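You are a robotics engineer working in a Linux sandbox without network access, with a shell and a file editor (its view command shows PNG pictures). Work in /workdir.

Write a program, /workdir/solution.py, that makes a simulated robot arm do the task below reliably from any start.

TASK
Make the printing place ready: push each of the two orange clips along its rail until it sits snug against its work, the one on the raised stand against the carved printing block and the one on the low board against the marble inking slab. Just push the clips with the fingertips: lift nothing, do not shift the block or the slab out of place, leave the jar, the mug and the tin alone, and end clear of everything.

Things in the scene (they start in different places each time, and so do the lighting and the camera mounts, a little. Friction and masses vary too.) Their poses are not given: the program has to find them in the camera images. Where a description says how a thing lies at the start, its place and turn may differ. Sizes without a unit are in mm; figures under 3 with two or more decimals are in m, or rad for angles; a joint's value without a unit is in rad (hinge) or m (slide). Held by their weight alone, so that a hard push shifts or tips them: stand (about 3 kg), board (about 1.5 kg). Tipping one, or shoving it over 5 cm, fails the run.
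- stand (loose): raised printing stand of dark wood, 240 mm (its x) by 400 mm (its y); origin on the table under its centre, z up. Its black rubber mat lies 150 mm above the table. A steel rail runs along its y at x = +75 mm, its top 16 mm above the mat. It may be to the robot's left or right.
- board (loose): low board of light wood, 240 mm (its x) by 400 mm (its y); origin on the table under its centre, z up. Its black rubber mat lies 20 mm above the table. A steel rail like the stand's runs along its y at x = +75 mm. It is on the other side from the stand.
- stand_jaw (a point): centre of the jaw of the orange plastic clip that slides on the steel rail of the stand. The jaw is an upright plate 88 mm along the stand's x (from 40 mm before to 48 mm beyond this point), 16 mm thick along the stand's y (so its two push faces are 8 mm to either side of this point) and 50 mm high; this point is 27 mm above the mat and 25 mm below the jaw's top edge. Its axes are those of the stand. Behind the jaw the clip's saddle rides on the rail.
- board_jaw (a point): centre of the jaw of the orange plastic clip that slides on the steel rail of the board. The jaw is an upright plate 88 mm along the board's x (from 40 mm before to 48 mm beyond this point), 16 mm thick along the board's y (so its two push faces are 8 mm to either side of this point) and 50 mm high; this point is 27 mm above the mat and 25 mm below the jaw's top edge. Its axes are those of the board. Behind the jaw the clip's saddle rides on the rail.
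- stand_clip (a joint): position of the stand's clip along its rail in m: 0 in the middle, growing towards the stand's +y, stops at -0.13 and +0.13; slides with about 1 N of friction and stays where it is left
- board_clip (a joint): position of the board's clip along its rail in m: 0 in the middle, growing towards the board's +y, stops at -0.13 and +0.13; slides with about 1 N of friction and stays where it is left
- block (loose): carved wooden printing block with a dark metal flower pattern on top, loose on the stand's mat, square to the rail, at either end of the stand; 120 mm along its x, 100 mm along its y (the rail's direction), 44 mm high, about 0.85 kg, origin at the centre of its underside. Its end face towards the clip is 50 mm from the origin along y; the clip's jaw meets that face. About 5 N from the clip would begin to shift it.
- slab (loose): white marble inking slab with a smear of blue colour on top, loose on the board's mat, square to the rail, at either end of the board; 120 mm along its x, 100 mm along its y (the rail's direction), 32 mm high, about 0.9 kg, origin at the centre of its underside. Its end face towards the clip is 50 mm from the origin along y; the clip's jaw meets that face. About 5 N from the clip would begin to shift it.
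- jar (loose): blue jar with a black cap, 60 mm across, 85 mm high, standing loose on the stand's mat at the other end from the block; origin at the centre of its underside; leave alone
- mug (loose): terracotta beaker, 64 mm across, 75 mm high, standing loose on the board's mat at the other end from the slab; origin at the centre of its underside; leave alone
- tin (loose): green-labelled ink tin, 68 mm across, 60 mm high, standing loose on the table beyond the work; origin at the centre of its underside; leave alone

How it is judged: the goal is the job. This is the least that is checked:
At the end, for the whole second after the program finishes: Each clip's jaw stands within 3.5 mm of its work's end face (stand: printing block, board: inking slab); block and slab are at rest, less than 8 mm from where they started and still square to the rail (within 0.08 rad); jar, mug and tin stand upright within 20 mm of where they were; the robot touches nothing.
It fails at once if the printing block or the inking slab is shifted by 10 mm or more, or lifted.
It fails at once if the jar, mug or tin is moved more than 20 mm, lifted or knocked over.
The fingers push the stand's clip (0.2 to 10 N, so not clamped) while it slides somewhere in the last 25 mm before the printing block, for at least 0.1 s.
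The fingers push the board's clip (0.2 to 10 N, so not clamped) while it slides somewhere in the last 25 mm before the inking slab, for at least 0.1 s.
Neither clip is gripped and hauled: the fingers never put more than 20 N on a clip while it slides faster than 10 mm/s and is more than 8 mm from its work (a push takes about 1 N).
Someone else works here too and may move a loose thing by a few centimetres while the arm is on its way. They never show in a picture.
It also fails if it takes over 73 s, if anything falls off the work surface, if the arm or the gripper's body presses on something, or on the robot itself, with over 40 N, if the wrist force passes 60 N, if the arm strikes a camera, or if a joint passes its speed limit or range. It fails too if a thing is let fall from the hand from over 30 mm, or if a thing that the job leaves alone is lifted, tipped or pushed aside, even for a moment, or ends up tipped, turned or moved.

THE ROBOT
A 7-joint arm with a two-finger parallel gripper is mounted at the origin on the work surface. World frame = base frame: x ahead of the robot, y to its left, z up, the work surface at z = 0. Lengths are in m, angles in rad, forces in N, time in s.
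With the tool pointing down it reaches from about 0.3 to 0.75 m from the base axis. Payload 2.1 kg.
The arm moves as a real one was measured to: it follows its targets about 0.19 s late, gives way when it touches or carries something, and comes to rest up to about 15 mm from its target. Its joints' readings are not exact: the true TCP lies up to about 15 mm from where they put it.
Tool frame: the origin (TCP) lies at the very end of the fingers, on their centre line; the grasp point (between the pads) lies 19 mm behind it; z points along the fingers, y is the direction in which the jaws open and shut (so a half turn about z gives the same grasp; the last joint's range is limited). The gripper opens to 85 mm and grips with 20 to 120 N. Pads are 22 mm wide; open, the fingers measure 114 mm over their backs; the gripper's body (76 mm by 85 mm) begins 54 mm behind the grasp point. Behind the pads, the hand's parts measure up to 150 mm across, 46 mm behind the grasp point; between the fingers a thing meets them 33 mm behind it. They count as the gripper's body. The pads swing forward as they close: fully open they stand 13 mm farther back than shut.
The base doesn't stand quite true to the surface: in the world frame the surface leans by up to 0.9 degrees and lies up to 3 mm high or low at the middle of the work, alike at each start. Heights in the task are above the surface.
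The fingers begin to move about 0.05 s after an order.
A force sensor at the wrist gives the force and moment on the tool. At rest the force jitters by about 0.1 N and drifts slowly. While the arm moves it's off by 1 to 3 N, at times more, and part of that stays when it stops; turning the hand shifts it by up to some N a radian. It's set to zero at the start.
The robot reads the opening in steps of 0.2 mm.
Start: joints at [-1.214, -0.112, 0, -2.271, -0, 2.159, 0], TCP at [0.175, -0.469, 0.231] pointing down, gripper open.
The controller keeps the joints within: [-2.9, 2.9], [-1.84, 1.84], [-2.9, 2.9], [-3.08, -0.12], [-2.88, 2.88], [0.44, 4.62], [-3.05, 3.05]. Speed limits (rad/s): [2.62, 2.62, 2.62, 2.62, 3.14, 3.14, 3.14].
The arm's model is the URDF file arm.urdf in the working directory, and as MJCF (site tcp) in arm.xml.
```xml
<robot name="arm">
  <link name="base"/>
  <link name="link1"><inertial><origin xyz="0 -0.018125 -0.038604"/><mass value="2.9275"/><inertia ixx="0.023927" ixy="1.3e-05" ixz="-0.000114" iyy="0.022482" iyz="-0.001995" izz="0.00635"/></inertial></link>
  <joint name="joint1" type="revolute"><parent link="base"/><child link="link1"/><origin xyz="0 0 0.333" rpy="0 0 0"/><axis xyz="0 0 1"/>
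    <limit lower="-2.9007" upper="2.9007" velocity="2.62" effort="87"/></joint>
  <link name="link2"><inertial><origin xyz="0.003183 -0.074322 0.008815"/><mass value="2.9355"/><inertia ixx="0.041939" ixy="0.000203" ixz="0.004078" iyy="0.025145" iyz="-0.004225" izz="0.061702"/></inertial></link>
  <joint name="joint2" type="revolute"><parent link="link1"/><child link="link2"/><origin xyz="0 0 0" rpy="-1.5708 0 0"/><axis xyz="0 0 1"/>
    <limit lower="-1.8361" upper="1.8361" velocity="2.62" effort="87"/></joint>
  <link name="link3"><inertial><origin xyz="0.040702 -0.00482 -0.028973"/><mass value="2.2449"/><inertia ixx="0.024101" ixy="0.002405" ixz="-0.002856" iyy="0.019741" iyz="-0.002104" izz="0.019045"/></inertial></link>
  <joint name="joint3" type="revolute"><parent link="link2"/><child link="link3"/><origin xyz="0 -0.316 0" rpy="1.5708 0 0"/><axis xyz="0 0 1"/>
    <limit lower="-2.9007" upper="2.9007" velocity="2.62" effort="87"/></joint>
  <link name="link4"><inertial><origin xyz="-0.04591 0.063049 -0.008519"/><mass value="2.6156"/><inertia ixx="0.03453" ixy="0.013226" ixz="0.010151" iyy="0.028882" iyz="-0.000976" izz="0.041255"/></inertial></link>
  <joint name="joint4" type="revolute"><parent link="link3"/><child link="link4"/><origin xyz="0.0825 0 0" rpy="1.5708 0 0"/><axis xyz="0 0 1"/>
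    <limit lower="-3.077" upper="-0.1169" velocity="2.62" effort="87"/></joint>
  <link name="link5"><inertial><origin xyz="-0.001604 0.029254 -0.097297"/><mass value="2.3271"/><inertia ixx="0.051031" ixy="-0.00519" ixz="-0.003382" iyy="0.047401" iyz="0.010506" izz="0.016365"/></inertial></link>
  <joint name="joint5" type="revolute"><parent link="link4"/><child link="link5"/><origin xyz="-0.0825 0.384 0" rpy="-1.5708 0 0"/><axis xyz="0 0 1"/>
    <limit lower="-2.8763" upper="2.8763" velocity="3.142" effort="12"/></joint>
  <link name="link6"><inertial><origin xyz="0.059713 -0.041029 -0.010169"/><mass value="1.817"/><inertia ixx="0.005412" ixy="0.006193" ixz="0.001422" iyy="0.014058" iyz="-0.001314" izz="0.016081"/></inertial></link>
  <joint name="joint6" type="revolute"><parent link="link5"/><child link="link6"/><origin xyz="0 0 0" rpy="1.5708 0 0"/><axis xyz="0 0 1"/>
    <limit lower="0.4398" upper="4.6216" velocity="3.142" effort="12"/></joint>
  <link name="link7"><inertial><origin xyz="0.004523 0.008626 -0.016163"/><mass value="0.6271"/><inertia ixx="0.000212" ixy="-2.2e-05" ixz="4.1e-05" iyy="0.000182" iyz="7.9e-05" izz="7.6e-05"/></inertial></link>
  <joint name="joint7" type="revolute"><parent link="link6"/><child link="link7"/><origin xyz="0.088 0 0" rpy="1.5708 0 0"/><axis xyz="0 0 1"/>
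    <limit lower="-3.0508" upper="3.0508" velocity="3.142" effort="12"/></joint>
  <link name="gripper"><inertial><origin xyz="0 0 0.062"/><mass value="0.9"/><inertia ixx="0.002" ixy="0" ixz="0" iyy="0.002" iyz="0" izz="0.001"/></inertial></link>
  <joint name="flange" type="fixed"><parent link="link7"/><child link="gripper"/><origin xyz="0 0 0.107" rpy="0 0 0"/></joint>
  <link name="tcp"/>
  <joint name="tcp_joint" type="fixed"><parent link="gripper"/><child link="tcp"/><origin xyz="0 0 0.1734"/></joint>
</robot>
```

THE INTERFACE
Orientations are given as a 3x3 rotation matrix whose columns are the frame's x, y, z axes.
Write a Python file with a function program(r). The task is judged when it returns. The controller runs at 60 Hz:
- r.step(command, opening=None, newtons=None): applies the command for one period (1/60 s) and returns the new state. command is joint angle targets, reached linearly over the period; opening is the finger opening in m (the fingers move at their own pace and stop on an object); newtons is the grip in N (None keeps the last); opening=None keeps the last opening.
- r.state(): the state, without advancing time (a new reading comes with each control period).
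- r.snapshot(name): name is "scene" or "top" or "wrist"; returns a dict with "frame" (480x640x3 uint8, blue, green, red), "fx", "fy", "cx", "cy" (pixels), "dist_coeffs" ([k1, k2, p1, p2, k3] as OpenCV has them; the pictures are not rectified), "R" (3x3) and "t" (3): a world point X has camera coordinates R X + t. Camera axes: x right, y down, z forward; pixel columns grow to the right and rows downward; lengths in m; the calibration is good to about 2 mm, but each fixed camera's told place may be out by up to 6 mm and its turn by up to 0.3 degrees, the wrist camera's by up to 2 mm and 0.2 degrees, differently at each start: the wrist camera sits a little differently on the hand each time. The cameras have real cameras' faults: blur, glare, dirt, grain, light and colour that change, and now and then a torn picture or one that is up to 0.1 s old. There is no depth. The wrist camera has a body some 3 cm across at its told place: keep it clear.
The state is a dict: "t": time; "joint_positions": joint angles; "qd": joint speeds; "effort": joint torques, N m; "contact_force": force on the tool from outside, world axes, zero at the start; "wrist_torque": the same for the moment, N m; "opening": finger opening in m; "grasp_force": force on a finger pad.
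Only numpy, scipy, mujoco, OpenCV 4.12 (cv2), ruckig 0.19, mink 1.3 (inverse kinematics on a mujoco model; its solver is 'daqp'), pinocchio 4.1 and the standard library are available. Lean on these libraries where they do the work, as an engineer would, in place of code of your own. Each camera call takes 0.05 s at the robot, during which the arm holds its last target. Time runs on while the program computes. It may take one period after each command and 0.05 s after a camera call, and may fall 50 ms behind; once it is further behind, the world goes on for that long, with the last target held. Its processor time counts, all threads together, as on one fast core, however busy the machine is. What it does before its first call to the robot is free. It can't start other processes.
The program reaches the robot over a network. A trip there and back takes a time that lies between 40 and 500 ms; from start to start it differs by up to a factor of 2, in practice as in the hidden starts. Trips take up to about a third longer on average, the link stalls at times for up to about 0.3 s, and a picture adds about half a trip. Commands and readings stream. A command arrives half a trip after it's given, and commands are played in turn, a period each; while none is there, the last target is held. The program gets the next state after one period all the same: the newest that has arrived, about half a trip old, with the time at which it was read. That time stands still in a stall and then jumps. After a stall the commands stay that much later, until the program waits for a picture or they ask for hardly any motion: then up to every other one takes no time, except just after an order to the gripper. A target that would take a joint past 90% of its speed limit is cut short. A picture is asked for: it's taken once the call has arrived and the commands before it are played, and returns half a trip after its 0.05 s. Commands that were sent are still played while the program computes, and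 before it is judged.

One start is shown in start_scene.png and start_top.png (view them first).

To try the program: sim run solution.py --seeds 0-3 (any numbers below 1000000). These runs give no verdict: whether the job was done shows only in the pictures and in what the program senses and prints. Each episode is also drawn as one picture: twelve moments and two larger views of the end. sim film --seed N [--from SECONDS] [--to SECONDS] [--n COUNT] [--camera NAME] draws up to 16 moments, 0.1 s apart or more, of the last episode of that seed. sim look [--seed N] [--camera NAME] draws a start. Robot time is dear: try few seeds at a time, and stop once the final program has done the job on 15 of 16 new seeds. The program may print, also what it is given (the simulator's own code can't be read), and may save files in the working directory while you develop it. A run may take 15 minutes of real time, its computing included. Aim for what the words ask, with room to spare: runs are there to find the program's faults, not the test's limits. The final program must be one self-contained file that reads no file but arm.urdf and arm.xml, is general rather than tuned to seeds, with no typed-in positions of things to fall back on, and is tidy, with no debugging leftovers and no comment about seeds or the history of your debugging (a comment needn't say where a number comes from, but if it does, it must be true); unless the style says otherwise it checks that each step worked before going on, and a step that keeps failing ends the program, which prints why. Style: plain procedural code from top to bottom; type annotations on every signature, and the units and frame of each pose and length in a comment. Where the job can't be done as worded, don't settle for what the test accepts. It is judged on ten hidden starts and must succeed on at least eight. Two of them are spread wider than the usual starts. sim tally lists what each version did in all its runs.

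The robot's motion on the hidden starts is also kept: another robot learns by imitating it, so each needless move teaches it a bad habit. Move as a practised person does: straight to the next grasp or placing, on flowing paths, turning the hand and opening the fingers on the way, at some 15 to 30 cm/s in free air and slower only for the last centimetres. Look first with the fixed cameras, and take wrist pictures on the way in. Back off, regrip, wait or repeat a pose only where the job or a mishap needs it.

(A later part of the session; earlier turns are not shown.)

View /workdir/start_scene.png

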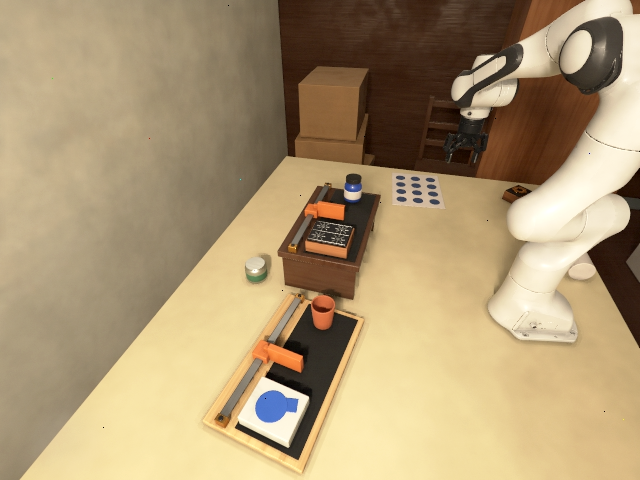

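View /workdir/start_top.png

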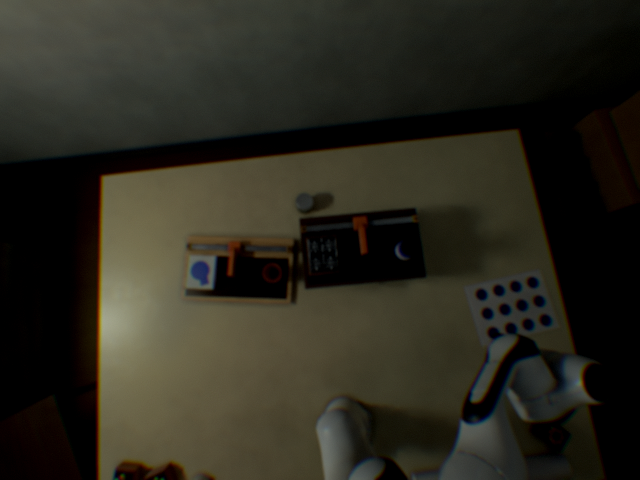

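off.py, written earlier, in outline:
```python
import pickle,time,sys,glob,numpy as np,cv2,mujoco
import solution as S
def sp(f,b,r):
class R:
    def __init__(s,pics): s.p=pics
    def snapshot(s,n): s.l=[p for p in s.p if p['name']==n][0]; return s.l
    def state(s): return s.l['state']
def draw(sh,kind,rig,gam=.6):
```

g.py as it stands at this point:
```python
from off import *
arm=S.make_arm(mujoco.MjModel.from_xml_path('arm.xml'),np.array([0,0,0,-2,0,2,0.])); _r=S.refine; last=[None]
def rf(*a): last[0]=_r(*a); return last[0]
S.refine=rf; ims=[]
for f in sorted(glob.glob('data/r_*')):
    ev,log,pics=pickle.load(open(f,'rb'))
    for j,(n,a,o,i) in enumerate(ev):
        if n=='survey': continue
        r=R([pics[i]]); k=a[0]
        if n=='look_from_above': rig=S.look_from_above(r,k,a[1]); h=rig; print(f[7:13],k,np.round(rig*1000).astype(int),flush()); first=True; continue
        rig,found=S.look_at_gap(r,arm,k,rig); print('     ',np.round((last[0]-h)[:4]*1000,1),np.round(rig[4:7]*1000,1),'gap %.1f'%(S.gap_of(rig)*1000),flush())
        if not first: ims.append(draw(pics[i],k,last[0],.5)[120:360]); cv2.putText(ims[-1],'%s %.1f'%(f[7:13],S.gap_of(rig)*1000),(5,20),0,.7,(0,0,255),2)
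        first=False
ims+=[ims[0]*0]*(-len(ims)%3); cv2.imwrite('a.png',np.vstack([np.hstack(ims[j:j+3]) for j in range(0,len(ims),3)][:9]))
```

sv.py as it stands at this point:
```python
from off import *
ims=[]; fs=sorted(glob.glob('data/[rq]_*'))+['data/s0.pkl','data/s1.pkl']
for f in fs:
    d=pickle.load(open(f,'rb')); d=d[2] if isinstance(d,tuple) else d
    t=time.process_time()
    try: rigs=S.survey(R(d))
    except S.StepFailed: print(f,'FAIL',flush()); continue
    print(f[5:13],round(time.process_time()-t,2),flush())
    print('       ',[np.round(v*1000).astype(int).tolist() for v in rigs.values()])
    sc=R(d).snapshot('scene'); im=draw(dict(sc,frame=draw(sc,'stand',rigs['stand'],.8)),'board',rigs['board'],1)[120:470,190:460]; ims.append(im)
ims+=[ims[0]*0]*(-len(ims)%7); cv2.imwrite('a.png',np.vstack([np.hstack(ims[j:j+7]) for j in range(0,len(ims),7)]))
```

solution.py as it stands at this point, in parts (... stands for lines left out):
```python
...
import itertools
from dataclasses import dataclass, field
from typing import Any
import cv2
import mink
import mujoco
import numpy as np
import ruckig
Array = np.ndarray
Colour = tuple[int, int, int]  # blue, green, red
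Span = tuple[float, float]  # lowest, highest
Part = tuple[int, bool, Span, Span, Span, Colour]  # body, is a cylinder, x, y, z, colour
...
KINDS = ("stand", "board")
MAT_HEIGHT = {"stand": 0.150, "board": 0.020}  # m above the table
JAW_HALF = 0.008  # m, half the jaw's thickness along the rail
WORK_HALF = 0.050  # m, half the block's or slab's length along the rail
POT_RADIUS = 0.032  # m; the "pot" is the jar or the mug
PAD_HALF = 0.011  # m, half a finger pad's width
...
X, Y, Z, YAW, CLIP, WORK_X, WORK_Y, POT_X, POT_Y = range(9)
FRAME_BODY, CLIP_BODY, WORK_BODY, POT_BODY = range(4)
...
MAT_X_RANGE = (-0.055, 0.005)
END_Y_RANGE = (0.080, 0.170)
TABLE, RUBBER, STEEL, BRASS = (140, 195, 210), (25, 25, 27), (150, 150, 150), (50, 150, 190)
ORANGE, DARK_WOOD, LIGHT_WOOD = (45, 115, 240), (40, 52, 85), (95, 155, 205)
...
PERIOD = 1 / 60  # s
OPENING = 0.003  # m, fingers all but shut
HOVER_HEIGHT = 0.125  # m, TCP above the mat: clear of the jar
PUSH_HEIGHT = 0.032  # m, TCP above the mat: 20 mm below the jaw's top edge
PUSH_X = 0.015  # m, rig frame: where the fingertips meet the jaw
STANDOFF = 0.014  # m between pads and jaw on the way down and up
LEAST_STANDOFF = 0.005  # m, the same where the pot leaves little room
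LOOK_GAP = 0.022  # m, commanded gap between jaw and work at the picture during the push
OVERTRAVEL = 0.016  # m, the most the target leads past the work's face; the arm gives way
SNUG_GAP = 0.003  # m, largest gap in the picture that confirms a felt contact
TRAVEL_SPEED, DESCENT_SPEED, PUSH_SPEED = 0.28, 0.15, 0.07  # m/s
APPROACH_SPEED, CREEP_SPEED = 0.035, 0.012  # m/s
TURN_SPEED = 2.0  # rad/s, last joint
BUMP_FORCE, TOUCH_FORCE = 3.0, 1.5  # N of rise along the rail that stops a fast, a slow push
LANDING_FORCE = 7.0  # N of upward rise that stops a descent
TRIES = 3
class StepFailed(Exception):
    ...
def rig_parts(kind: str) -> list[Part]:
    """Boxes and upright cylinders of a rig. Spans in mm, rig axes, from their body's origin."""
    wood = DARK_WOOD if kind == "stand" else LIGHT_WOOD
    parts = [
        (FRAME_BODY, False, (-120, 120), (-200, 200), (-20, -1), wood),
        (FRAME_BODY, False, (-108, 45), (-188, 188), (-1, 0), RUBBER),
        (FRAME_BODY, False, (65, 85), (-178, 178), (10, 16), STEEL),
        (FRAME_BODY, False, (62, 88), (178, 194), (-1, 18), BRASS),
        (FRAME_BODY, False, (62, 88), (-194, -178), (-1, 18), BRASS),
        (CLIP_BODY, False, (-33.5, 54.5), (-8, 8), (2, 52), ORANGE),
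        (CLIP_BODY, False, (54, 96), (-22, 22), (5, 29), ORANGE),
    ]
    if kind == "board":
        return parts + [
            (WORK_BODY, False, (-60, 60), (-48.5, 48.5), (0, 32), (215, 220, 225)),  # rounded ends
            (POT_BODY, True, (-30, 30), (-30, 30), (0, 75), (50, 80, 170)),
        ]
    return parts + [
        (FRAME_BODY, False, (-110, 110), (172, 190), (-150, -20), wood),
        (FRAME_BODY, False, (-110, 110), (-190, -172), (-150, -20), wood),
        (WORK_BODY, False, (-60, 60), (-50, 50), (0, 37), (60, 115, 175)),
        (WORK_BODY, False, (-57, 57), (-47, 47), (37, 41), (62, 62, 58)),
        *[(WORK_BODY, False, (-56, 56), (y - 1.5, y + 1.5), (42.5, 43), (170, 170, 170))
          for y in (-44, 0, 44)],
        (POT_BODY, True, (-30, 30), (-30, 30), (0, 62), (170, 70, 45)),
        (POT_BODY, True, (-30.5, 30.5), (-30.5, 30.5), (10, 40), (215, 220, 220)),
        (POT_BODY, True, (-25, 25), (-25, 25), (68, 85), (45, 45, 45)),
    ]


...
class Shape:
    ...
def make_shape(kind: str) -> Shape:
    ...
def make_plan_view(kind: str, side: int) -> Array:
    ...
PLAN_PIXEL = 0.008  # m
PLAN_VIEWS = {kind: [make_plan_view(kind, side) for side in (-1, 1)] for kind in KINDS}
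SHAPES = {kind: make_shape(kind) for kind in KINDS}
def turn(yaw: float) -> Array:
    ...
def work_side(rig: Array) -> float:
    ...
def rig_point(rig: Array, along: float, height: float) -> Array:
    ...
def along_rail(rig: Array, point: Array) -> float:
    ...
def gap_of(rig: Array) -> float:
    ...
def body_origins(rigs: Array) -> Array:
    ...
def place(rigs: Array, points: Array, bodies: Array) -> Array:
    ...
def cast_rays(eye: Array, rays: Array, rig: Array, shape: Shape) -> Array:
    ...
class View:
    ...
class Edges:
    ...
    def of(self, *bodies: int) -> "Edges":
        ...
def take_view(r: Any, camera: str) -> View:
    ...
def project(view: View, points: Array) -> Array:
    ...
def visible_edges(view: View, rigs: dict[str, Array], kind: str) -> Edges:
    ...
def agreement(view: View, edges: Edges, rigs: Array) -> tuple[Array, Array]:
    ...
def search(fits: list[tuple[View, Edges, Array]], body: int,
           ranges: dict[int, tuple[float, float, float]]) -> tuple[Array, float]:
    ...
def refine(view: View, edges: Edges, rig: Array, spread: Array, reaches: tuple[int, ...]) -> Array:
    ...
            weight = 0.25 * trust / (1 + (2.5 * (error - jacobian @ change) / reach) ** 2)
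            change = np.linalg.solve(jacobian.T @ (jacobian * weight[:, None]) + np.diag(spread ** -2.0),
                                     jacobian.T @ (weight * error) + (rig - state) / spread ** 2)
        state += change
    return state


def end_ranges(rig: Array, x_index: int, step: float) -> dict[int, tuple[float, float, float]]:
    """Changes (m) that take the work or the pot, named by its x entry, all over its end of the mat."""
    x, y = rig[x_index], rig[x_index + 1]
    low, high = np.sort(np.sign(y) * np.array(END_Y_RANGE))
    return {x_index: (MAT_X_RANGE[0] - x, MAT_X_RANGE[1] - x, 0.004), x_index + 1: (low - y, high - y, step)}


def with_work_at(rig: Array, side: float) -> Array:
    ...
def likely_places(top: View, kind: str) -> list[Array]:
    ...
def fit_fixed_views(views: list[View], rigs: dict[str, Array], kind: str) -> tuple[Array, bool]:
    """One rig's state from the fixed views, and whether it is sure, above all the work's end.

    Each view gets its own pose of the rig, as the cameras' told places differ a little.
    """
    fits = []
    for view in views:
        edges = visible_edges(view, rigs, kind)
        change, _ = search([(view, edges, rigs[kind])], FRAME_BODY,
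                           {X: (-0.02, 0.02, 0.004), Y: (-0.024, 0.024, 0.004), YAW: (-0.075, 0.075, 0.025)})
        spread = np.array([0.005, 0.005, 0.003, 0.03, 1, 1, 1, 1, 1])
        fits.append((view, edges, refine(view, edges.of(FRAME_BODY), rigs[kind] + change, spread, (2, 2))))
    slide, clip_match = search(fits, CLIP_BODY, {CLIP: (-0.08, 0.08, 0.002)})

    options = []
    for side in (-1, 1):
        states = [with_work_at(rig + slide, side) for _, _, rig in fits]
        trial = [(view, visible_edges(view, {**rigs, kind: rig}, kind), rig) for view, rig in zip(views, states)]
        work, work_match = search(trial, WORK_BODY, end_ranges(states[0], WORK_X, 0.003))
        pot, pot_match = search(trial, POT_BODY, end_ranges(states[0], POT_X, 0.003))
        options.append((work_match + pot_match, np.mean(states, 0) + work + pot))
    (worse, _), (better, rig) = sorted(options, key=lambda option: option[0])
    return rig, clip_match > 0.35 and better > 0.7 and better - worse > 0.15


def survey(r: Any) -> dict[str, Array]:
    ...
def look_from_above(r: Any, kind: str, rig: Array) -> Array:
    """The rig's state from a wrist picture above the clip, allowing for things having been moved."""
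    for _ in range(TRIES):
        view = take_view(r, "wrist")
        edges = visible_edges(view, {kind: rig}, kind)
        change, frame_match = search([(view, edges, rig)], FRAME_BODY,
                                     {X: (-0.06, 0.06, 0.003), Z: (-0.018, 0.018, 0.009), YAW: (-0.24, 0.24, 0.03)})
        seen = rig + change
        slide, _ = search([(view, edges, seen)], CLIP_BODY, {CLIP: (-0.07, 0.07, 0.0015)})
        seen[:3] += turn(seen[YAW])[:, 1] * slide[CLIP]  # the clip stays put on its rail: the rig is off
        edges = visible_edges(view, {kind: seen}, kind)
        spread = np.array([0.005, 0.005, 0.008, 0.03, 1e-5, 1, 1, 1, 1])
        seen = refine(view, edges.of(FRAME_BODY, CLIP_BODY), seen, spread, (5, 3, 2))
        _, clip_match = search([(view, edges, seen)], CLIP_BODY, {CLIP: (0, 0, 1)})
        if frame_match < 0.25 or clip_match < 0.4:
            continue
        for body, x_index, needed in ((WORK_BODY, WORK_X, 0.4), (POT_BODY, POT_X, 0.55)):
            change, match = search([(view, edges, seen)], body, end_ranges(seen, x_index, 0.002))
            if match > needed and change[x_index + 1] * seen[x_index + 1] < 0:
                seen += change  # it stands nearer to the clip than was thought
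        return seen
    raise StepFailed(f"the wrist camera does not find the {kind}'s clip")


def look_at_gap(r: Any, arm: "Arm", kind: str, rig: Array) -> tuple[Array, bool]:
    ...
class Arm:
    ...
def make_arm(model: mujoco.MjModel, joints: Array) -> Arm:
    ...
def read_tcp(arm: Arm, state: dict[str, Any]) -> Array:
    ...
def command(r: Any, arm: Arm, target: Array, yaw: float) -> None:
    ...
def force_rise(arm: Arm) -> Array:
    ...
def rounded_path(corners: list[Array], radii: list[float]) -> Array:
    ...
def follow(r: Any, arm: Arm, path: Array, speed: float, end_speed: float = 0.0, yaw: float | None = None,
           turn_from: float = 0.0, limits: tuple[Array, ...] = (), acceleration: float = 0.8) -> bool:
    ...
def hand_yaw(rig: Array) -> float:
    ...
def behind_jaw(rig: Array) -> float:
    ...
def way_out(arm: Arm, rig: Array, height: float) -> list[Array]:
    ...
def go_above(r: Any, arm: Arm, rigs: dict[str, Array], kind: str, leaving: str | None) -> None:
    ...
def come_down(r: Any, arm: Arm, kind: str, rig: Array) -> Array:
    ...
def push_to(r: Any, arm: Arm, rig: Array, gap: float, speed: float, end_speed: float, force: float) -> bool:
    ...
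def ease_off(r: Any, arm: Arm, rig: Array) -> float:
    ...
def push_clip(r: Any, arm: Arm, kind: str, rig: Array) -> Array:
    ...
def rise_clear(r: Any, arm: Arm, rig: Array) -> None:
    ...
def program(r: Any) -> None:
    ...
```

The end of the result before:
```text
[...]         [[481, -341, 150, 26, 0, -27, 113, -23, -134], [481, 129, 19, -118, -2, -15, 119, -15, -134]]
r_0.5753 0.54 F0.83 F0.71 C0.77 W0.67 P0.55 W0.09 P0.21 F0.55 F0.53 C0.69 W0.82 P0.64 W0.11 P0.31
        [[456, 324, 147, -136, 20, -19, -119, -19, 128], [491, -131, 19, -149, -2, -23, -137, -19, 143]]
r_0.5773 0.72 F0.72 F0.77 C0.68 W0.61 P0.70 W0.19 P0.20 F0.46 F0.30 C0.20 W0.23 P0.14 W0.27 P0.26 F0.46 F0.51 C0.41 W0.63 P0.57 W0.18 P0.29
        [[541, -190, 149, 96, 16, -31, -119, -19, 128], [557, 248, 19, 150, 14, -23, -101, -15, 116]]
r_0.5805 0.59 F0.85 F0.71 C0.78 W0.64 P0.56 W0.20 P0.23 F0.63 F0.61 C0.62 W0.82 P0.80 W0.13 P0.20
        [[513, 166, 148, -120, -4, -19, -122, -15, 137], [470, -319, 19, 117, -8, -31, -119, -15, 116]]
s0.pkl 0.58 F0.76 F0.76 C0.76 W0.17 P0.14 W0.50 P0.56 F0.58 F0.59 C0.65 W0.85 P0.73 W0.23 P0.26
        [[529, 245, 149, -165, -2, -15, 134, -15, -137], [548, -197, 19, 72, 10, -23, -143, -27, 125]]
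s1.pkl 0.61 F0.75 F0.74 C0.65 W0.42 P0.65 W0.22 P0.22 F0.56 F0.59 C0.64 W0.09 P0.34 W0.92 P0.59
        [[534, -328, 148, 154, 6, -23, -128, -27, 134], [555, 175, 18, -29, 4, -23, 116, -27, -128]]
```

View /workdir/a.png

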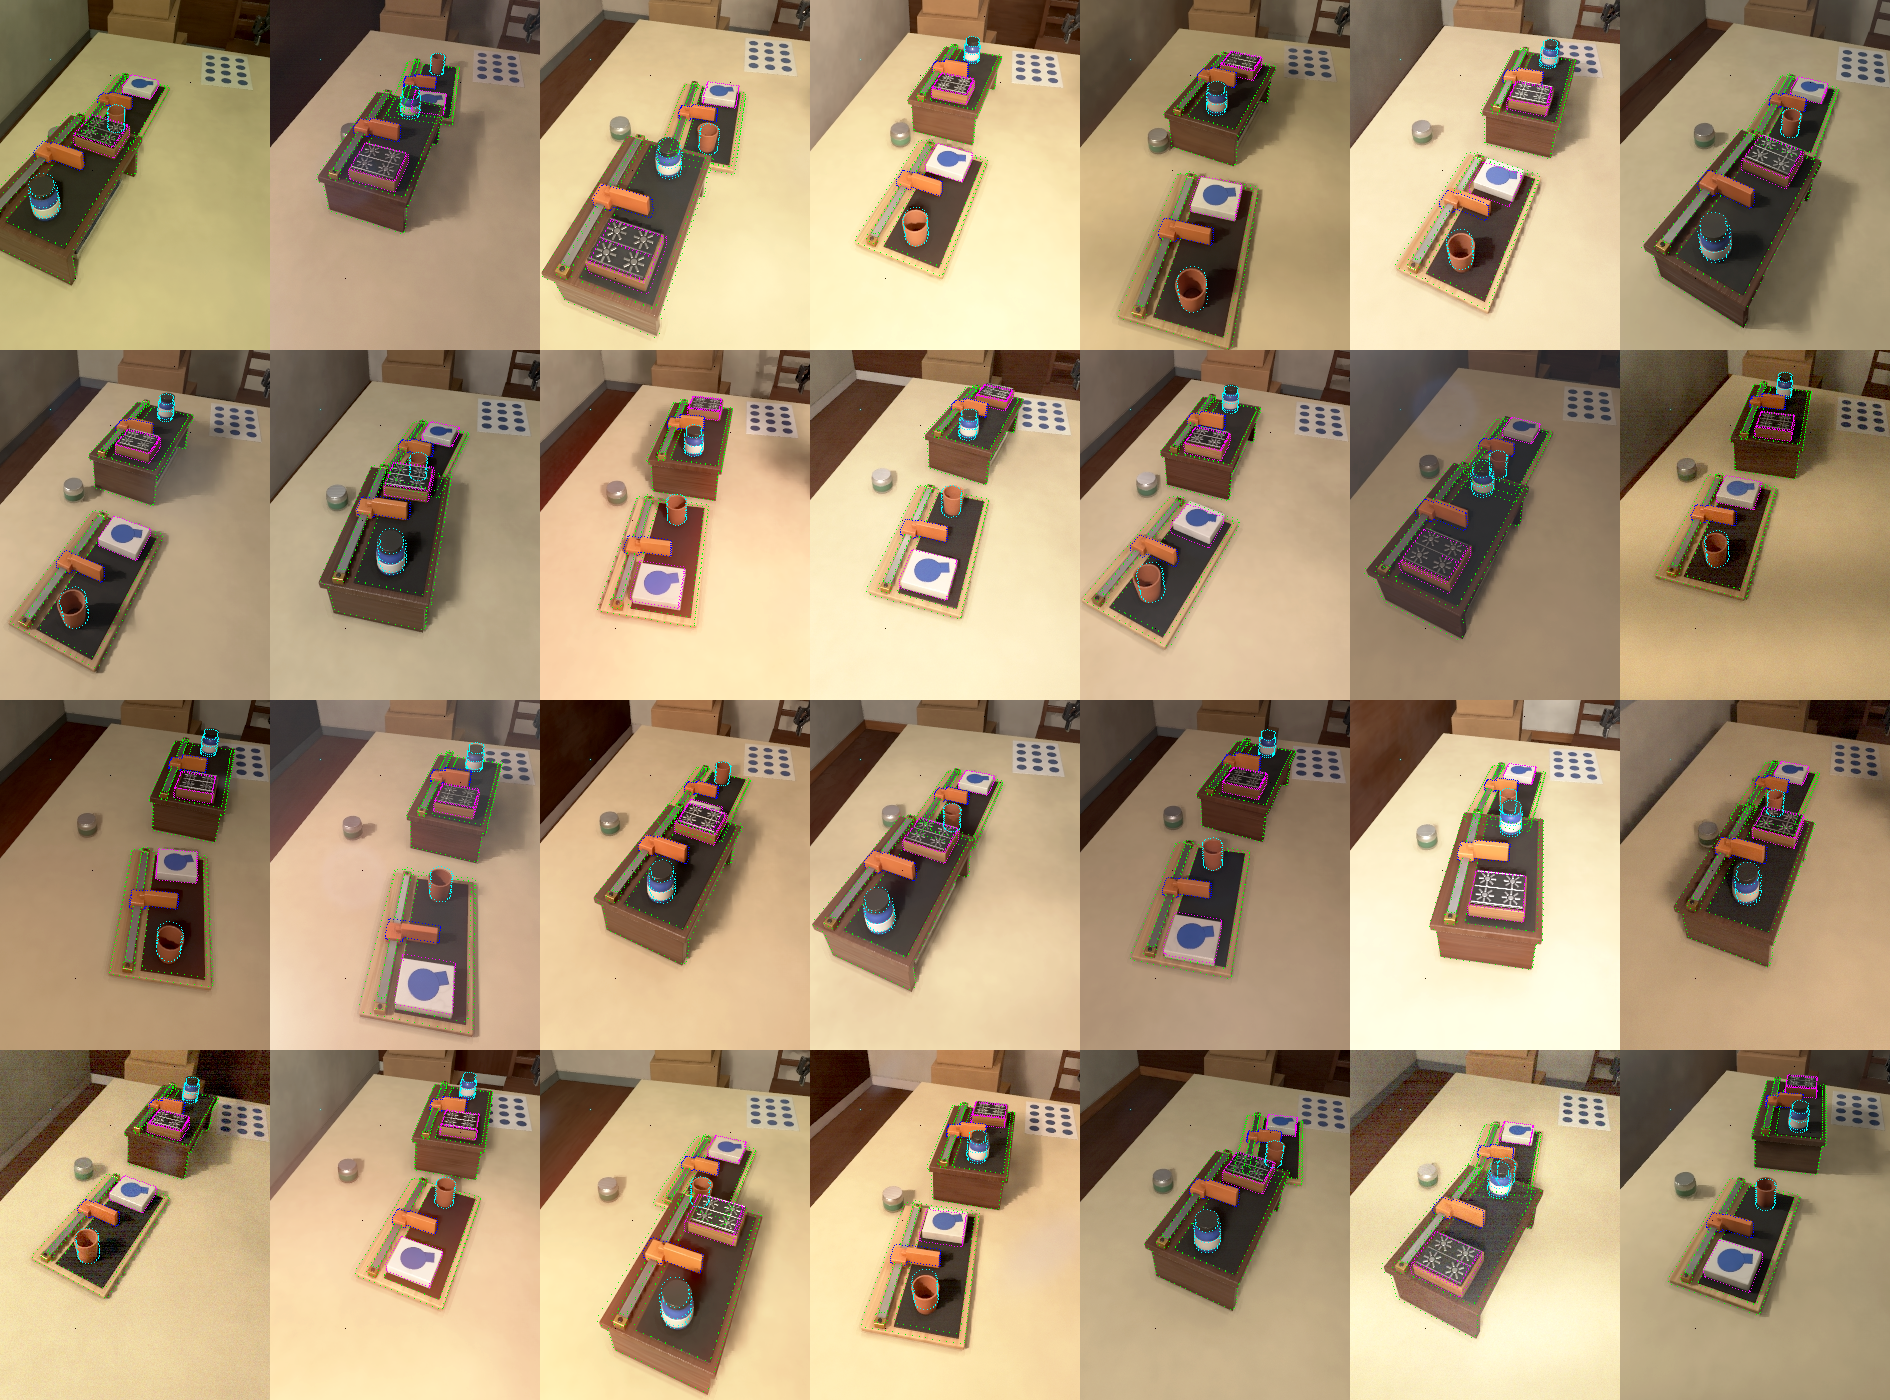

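```bash
cd /workdir; export OMP_NUM_THREADS=1; cat > h.py <<'E'
from off import *
arm=S.make_arm(mujoco.MjModel.from_xml_path('arm.xml'),np.array([0,0,0,-2,0,2,0.])); ims=[]
sp=S.search
def s2(f,b,rg):
    c,m=sp(f,b,rg)
    if b==2:
        v,e,rig=f[0]; e=e.of(2); px=S.project(v,S.place((rig+c)[None],e.points,e.bodies))[0]
        im=cv2.resize(v.shot['frame'][:260],None,fx=1.5,fy=1.5)
        for p,x in zip(px,e.expected):
            if 0<p[0]<319 and 0<p[1]<130:
                g=v.broad[round(p[1]),round(p[0])]; mm=g@x/np.sqrt(g@g+.03**2)
                cv2.circle(im,tuple(np.rint((p+.5)*3).astype(int).tolist()),2,(0,255,0) if mm>.3 else (0,0,255) if mm<-.2 else (255,0,0),-1)
        ims.append(im); print(m,np.round((rig+c)*1000))
    return c,m
S.search=s2
for key in('0.5624','0.5705','0.5654','0.5681'):
    ev,log,pics=pickle.load(open(glob.glob('data/r_%s*'%key)[0],'rb'))
    n,a,o,i=[e for e in ev if e[0]=='look_at_gap' and e[1][0]=='stand'][0]; S.look_at_gap(R([pics[i]]),arm,'stand',a[1])
cv2.imwrite('a.png',np.vstack([np.hstack(ims[:2]),np.hstack(ims[2:])]))
E
python h.py
```

View /workdir/a.png

```text
0.2715937172494284 [ 499.  162.  151.  115.   21.  -23.   80.  -27. -134.]
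0.5112544634869991 [ 482. -345.  158.   46.   25.  -27.  122.  -23. -134.]
0.7880648562782689 [ 527.  184.  154.  -22.  -23.  -31. -118.  -27.  113.]
0.5212028562560562 [ 558. -368.  157.  -61.   32.  -19.  130.  -19. -125.]
```

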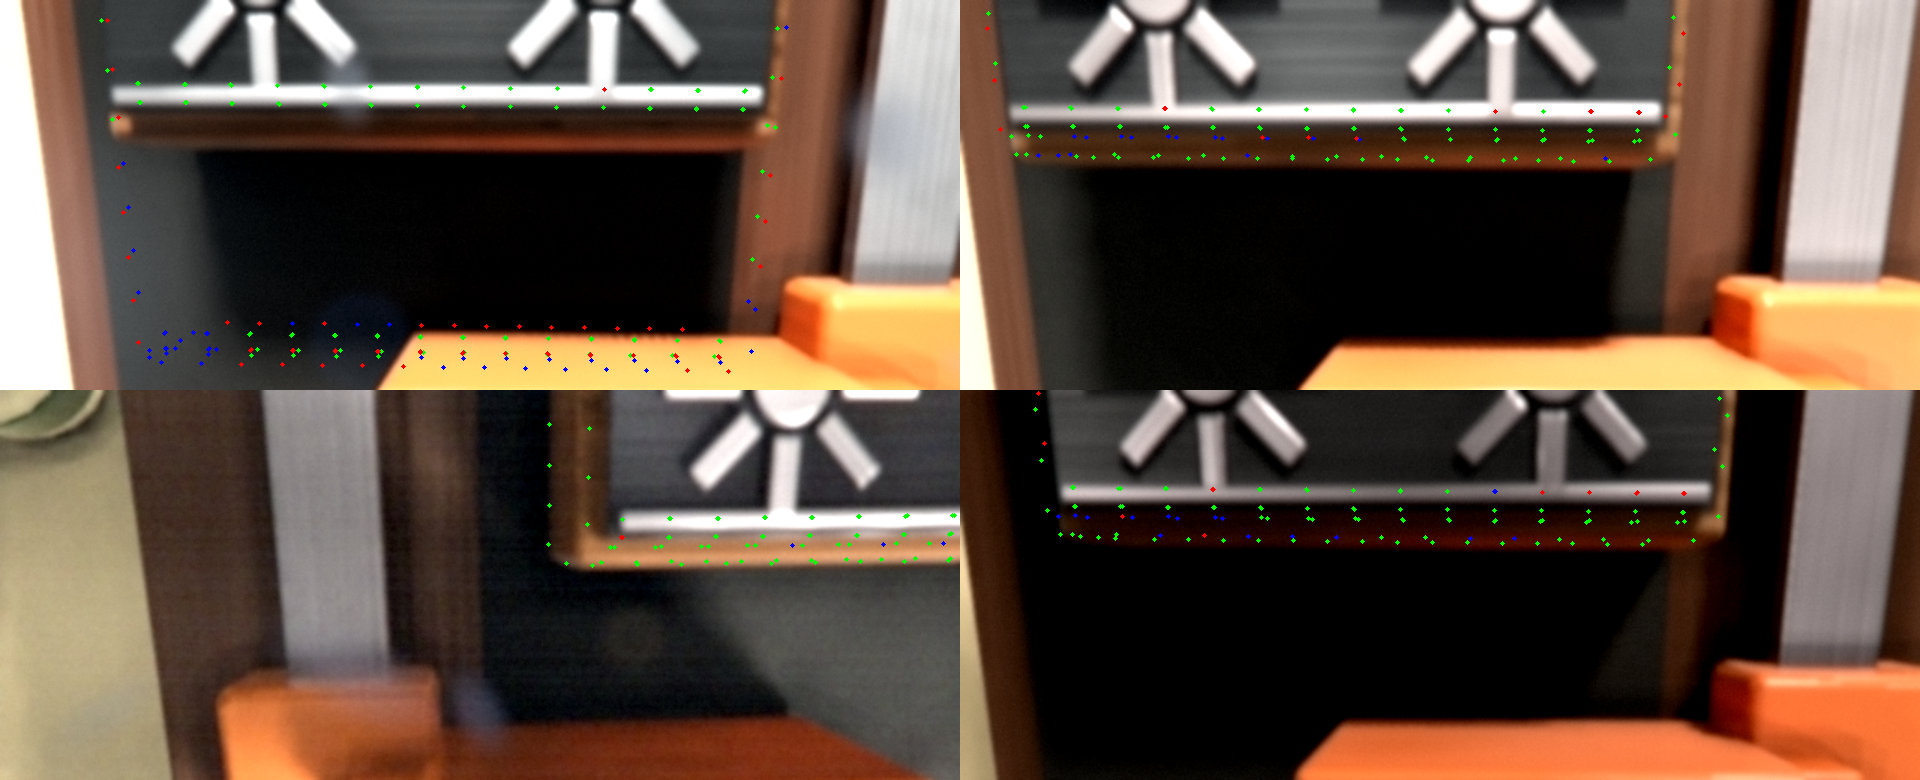

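```bash
cd /workdir; export OMP_NUM_THREADS=1; python - <<'E'
s=open('solution.py').read()
s=s.replace('''        *[(WORK_BODY, False, (-56, 56), (y - 1.5, y + 1.5), (42.5, 43), (170, 170, 170))
          for y in (-44, 0, 44)],
''','''        (WORK_BODY, False, (-56, 56), (41.5, 44.5), (42.5, 43), STEEL),  # the pattern's end bars
        (WORK_BODY, False, (-56, 56), (-44.5, -41.5), (42.5, 43), STEEL),
''')
s=s.replace('''def end_ranges(''','''def align_on_clip(view: View, edges: Edges, rig: Array, reach: float) -> tuple[Array, float]:
    """Shift the whole rig along its rail by up to `reach` m to match the clip; also returns the match."""
    slide, match = search([(view, edges, rig)], CLIP_BODY, {CLIP: (-reach, reach, 0.001)})
    return np.array([*(rig[:3] + turn(rig[YAW])[:, 1] * slide[CLIP]), *rig[YAW:]]), match


def end_ranges(''')
s=s.replace('''        seen = rig + change
        slide, _ = search([(view, edges, seen)], CLIP_BODY, {CLIP: (-0.07, 0.07, 0.0015)})
        seen[:3] += turn(seen[YAW])[:, 1] * slide[CLIP]  # the clip stays put on its rail: the rig is off
''','''        seen, _ = align_on_clip(view, edges, rig + change, 0.07)
''')
s=s.replace('''    slide, clip_match = search(fits, CLIP_BODY, {CLIP: (-0.08, 0.08, 0.002)})
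''','''    slide, _ = search(fits, CLIP_BODY, {CLIP: (-0.08, 0.08, 0.002)})
    aligned, clip_matches = zip(*[align_on_clip(view, edges, rig + slide, 0.03) for view, edges, rig in fits])
''').replace("states = [with_work_at(rig + slide, side) for _, _, rig in fits]","states = [with_work_at(rig, side) for rig in aligned]")
s=s.replace("return rig, clip_match > 0.35 and better > 0.7 and better - worse > 0.15","return rig, np.mean(clip_matches) + better > 1.15 and better - worse > 0.15")
open('solution.py','w').write(s)
E
python g.py | grep -A2 stand; python sv.py | grep -v '^   '
cat > aug.py <<'E'
from off import *
rng=np.random.default_rng(1); fs=sorted(glob.glob('data/[rq]_*')); bad=0;n=0
def deg(im):
    x=im.astype(np.float32)/255; x=cv2.GaussianBlur(x,(0,0),rng.uniform(.1,1.0))
    x=x**rng.uniform(.8,1.4)*np.exp(rng.uniform(-1.1,.5))*rng.uniform(.85,1.15,3)
    Y,X=np.mgrid[:480,:640]; x+=(rng.uniform(0,.35)*np.exp(-((X-rng.uniform(200,450))**2+(Y-rng.uniform(180,330))**2)/2/rng.uniform(20,60)**2))[...,None]
    return (np.clip(x+rng.normal(0,rng.uniform(0,.025),x.shape),0,1)*255).astype(np.uint8)
for f in fs:
    d=pickle.load(open(f,'rb'))[2][:2]; ref=S.survey(R(d)); flush(); S.TRIES=1
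    for _ in range(4):
        n+=1; e=[dict(p,frame=deg(p['frame'])) for p in d]
        try: g=S.survey(R(e))
        except S.StepFailed: print(f,'FAIL',flush()); bad+=1; cv2.imwrite('b.png',np.hstack([p['frame'] for p in e])); continue
        t=flush()
        for k in g:
            j=lambda x:S.rig_point(x,S.work_side(x)*x[4],0); err=np.linalg.norm(j(g[k])-j(ref[k])); ge=abs(S.gap_of(g[k])-S.gap_of(ref[k]))
            if err>.012 or ge>.012 or g[k][6]*ref[k][6]<0: print(f,k,'err %.0f gap %.0f'%(err*1000,ge*1000),g[k][6]*ref[k][6]>0,t); bad+=1
print(bad,n)
E
python aug.py
```

```text
0.5492 stand [ 513  181  150 -141   10  -15 -134  -19  122] F0.93 C0.93 C0.93 W0.16 P0.07
      [-3.1 -0.   2.1  4.4] [ -35.5  -20.1 -128.4] gap 34.9 C0.87 W0.82
      [-4.1 -0.   2.   6.8] [ -69.1  -18.3 -127. ] gap -0.1 C0.89 W0.78
--
0.5604 stand [ 609  269  150 -123    4  -15 -120  -19  137] F0.91 C0.89 C0.90 W0.54 P0.19
      [-3.7 -0.   2.6  4.6] [ -28.9  -23.3 -120.4] gap 33.5 C0.83 W0.77
      [-4.8 -0.   2.4  7.7] [ -61.2  -23.6 -118.9] gap -0.3 C0.84 W0.75
0.5620 stand [ 531 -286  157  -77   -2  -23  118  -23 -131] F0.90 C0.86 C0.87 W0.67 P0.22
      [ 1.9 -0.   0.3  5.8] [ 25.2 -23.1 119.9] gap 36.6 C0.87 W0.76
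      [ 2.6 -0.  -0.7  4. ] [ 60.2 -22.7 118.5] gap 0.3 C0.81 W0.62
--
0.5624 stand [ 499  162  150  115  -12  -19  119  -27 -134] F0.94 C0.81 C0.84 W0.29 P0.56
      [ 0.5 -0.  -0.1  5.6] [ 20.5 -21.9 123.1] gap 44.5 C0.87 W0.62
      [ 2.3  0.   1.2 -0.5] [ 63.9 -24.  121.8] gap -0.1 C0.65 W0.63
--
0.5654 stand [ 530  184  151  -23    4  -35 -120  -27  113] F0.89 C0.88 C0.90 W0.87 P0.15
      [-3.  -0.   3.1 -0.1] [ -23.7  -31.1 -118.4] gap 36.6 C0.76 W0.83
      [-3.9 -0.   3.2  1.5] [ -59.2  -31.1 -117. ] gap -0.3 C0.78 W0.72
0.5681 stand [ 557 -368  158  -65   12  -15  125  -19 -125] F0.85 C0.86 C0.89 W0.56 P0.32
      [ 2.3 -0.  -1.  14. ] [ 31.1 -16.9 130.1] gap 41.0 C0.89 W0.70
      [ 3.1 -0.  -0.5  7.1] [ 70.8 -18.  128.7] gap -0.1 C0.68 W0.61
--
0.5705 stand [ 479 -345  157   40    0  -27  119  -23 -134] F0.90 C0.84 C0.86 W0.59 P0.27
      [ 2.5 -0.   0.3 11.8] [ 24.4 -25.9 122.2] gap 39.8 C0.87 W0.71
      [ 4.1 -0.   0.6  8.4] [ 63.  -26.8 121.1] gap 0.0 C0.76 W0.60
--
0.5753 stand [ 464  322  148 -121   20  -19 -122  -19  131] F0.90 C0.92 C0.93 W0.08 P0.09
      [-3.3 -0.   2.5  1.7] [ -23.2  -22.4 -124.9] gap 43.7 C0.90 W0.89
      [-4.4 -0.   2.4  5.7] [ -65.2  -22.6 -123. ] gap -0.2 C0.87 W0.80
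--
0.5805 stand [ 523  162  149  -96   -4  -19 -122  -15  137] F0.91 C0.90 C0.89 W0.79 P0.11
      [-3.3 -0.   2.5  4.9] [ -26.8  -23.  -121.9] gap 37.1 C0.88 W0.79
      [-4.6 -0.   2.4  7.3] [ -62.7  -23.  -120.4] gap -0.3 C0.84 W0.64
q_0.5374 0.57 F0.82 F0.67 C0.75 C0.76 C0.81 W0.66 P0.58 W0.14 P0.25 F0.61 F0.55 C0.68 C0.68 C0.69 W0.83 P0.72 W0.04 P0.29
q_0.5454 0.53 F0.80 F0.70 C0.76 C0.81 C0.72 W0.26 P0.17 W0.31 P0.67 F0.56 F0.61 C0.73 C0.70 C0.76 W0.04 P0.37 W0.93 P0.66
q_0.5578 0.52 F0.86 F0.82 C0.79 C0.75 C0.84 W0.21 P0.15 W0.42 P0.69 F0.67 F0.64 C0.71 C0.71 C0.76 W0.86 P0.77 W0.39 P0.27
q_0.5584 0.52 F0.87 F0.83 C0.78 C0.84 C0.73 W0.12 P0.30 W0.67 P0.77 F0.60 F0.74 C0.66 C0.64 C0.74 W0.92 P0.64 W0.06 P0.40
q_0.5588 0.51 F0.78 F0.69 C0.72 C0.77 C0.68 W0.43 P0.67 W0.22 P0.24 F0.49 F0.51 C0.64 C0.56 C0.71 W0.92 P0.64 W0.15 P0.46
q_0.5590 0.55 F0.79 F0.78 C0.75 C0.83 C0.73 W0.17 P0.24 W0.71 P0.72 F0.47 F0.57 C0.36 C0.55 C0.73 W0.91 P0.61 W-0.06 P0.45
q_0.5600 0.53 F0.79 F0.71 C0.70 C0.76 C0.71 W0.45 P0.55 W0.11 P0.22 F0.57 F0.51 C0.59 C0.67 C0.52 W0.86 P0.70 W0.06 P0.29
q_0.5631 0.53 F0.78 F0.72 C0.65 C0.77 C0.55 W0.19 P0.20 W0.44 P0.67 F0.52 F0.60 C0.40 C0.54 C0.71 W0.90 P0.59 W0.18 P0.41
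q_0.5648 0.51 F0.80 F0.72 C0.81 C0.80 C0.87 W0.55 P0.61 W0.21 P0.17 F0.59 F0.52 C0.66 C0.67 C0.64 W0.76 P0.69 W0.09 P0.29
q_0.5650 0.54 F0.78 F0.80 C0.79 C0.84 C0.75 W0.67 P0.72 W0.22 P0.22 F0.61 F0.66 C0.68 C0.65 C0.70 W0.18 P0.35 W0.90 P0.66
q_0.5658 0.5 F0.79 F0.75 C0.76 C0.82 C0.70 W0.46 P0.74 W0.18 P0.25 F0.65 F0.77 C0.73 C0.67 C0.79 W0.12 P0.37 W0.92 P0.79
q_0.5687 0.47 F0.81 F0.78 C0.78 C0.82 C0.75 W0.17 P0.26 W0.61 P0.67 F0.57 F0.68 C0.46 C0.67 C0.78 W0.91 P0.64 W0.09 P0.48
q_0.5721 0.47 F0.87 F0.70 C0.73 C0.78 C0.70 W0.19 P0.16 W0.48 P0.67 F0.61 F0.55 C0.63 C0.66 C0.64 W0.77 P0.62 W0.03 P0.32
q_0.5773 0.53 F0.79 F0.79 C0.76 C0.81 C0.74 W0.11 P0.25 W0.49 P0.64 F0.53 F0.58 C0.61 C0.65 C0.76 W0.89 P0.55 W0.14 P0.43
q_0.5812 0.55 F0.79 F0.78 C0.80 C0.84 C0.77 W0.08 P0.22 W0.59 P0.68 F0.57 F0.69 C0.54 C0.57 C0.71 W0.94 P0.60 W0.08 P0.39
q_0.5845 0.53 F0.86 F0.72 C0.76 C0.82 C0.74 W0.13 P0.22 W0.54 P0.73 F0.59 F0.46 C0.63 C0.62 C0.69 W0.26 P0.32 W0.91 P0.59
r_0.5492 0.64 F0.36 F0.25 C0.22 C0.38 C0.10 W0.10 P0.20 W0.10 P0.14 F0.65 F0.70 C0.69 C0.72 C0.72 W0.59 P0.48 W0.22 P0.24 F0.61 F0.59 C0.73 C0.72 C0.76 W0.03 P0.27 W0.91 P0.74
r_0.5604 0.48 F0.80 F0.69 C0.67 C0.72 C0.66 W0.60 P0.49 W0.15 P0.24 F0.61 F0.53 C0.67 C0.70 C0.68 W0.80 P0.57 W0.01 P0.28
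r_0.5620 0.49 F0.87 F0.77 C0.76 C0.82 C0.70 W0.15 P0.25 W0.63 P0.72 F0.67 F0.61 C0.59 C0.64 C0.75 W0.13 P0.36 W0.87 P0.77
r_0.5624 0.48 F0.85 F0.82 C0.82 C0.79 C0.86 W0.11 P0.25 W0.29 P0.50 F0.54 F0.54 C0.58 C0.74 C0.52 W0.77 P0.74 W0.08 P0.28
r_0.5654 0.46 F0.85 F0.78 C0.81 C0.81 C0.84 W0.66 P0.65 W0.24 P0.19 F0.52 F0.54 C0.51 C0.64 C0.46 W0.76 P0.83 W0.17 P0.27
r_0.5681 0.46 F0.77 F0.67 C0.72 C0.83 C0.61 W0.15 P0.23 W0.51 P0.62 F0.50 F0.61 C0.67 C0.66 C0.70 W0.88 P0.53 W0.15 P0.46
r_0.5705 0.5 F0.81 F0.76 C0.77 C0.84 C0.73 W0.18 P0.28 W0.58 P0.55 F0.57 F0.62 C0.72 C0.71 C0.74 W0.24 P0.31 W0.90 P0.62
r_0.5753 0.49 F0.83 F0.71 C0.77 C0.78 C0.80 W0.60 P0.59 W0.10 P0.19 F0.55 F0.53 C0.69 C0.69 C0.69 W0.82 P0.62 W0.11 P0.31
r_0.5773 0.7 F0.72 F0.77 C0.68 C0.77 C0.63 W0.61 P0.72 W0.24 P0.20 F0.46 F0.30 C0.20 C0.16 C0.35 W0.23 P0.14 W0.32 P0.25 F0.46 F0.51 C0.41 C0.44 C0.73 W0.87 P0.61 W0.26 P0.38
r_0.5805 0.49 F0.85 F0.71 C0.78 C0.77 C0.79 W0.69 P0.56 W0.24 P0.22 F0.63 F0.61 C0.62 C0.74 C0.52 W0.82 P0.80 W0.13 P0.20
s0.pkl 0.47 F0.76 F0.76 C0.76 C0.79 C0.75 W0.19 P0.14 W0.55 P0.58 F0.58 F0.59 C0.65 C0.64 C0.73 W0.81 P0.79 W0.24 P0.25
s1.pkl 0.49 F0.75 F0.74 C0.65 C0.82 C0.54 W0.32 P0.68 W0.21 P0.26 F0.56 F0.59 C0.64 C0.64 C0.66 W0.10 P0.35 W0.92 P0.63
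data/q_0.5590_0.1787.pkl FAIL F0.70 F0.77 C0.72 C0.77 C0.72 W0.20 P0.24 W0.65 P0.69 F0.17 F0.17 C0.19 C0.19 C0.32 W0.20 P0.10 W0.09 P0.24
data/q_0.5631_0.2322.pkl stand err 6 gap 12 True F0.75 F0.60 C0.61 C0.75 C0.50 W0.16 P0.18 W0.33 P0.63 F0.47 F0.56 C0.38 C0.49 C0.68 W0.89 P0.55 W0.12 P0.41
data/q_0.5631_0.2322.pkl stand err 6 gap 14 True F0.79 F0.72 C0.61 C0.71 C0.58 W0.20 P0.23 W0.42 P0.69 F0.51 F0.60 C0.39 C0.48 C0.72 W0.90 P0.57 W0.14 P0.49
data/r_0.5492_0.1903.pkl FAIL F0.34 F0.26 C0.23 C0.39 C0.09 W0.11 P0.20 W0.10 P0.12 F0.19 F0.23 C0.05 C0.10 C0.06 W0.17 P0.13 W-0.01 P0.21 F0.21 F0.22 C0.16 C0.36 C0.04 W0.11 P0.28 W0.13 P0.23 F0.31 F0.27 C0.26 C0.39 C0.15 W0.14 P0.13 W0.25 P0.12 F0.18 F0.15 C0.16 C0.10 C0.28 W0.09 P0.11 W0.09 P0.10 F0.59 F0.40 C0.64 C0.71 C0.76 W0.03 P0.33 W0.77 P0.71
data/r_0.5492_0.1903.pkl FAIL F0.30 F0.26 C0.20 C0.33 C0.13 W0.07 P0.19 W0.07 P0.14 F0.17 F0.22 C0.05 C0.10 C0.05 W0.17 P0.13 W0.01 P0.21 F0.19 F0.22 C0.15 C0.34 C0.01 W0.09 P0.27 W0.12 P0.20 F0.16 F0.15 C0.14 C0.10 C0.20 W0.07 P0.12 W0.09 P0.10 F0.13 F0.08 C0.06 C0.10 C0.07 W0.07 P0.11 W0.05 P0.05 F0.50 F0.41 C0.61 C0.64 C0.78 W0.03 P0.31 W0.77 P0.71
data/r_0.5624_0.1937.pkl stand err 3 gap 13 True F0.62 F0.67 C0.71 C0.67 C0.81 W0.14 P0.22 W0.27 P0.40 F0.31 F0.48 C0.48 C0.57 C0.45 W0.72 P0.52 W0.09 P0.24
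data/r_0.5624_0.1937.pkl stand err 1 gap 14 True F0.77 F0.71 C0.78 C0.76 C0.83 W0.11 P0.24 W0.28 P0.41 F0.44 F0.41 C0.50 C0.70 C0.39 W0.73 P0.56 W0.09 P0.26
data/r_0.5624_0.1937.pkl stand err 1 gap 14 True F0.82 F0.72 C0.80 C0.80 C0.83 W0.12 P0.27 W0.30 P0.45 F0.51 F0.49 C0.56 C0.72 C0.48 W0.77 P0.68 W0.08 P0.28
data/r_0.5753_0.1794.pkl FAIL F0.77 F0.65 C0.73 C0.76 C0.76 W0.54 P0.54 W0.08 P0.17
9 104
```

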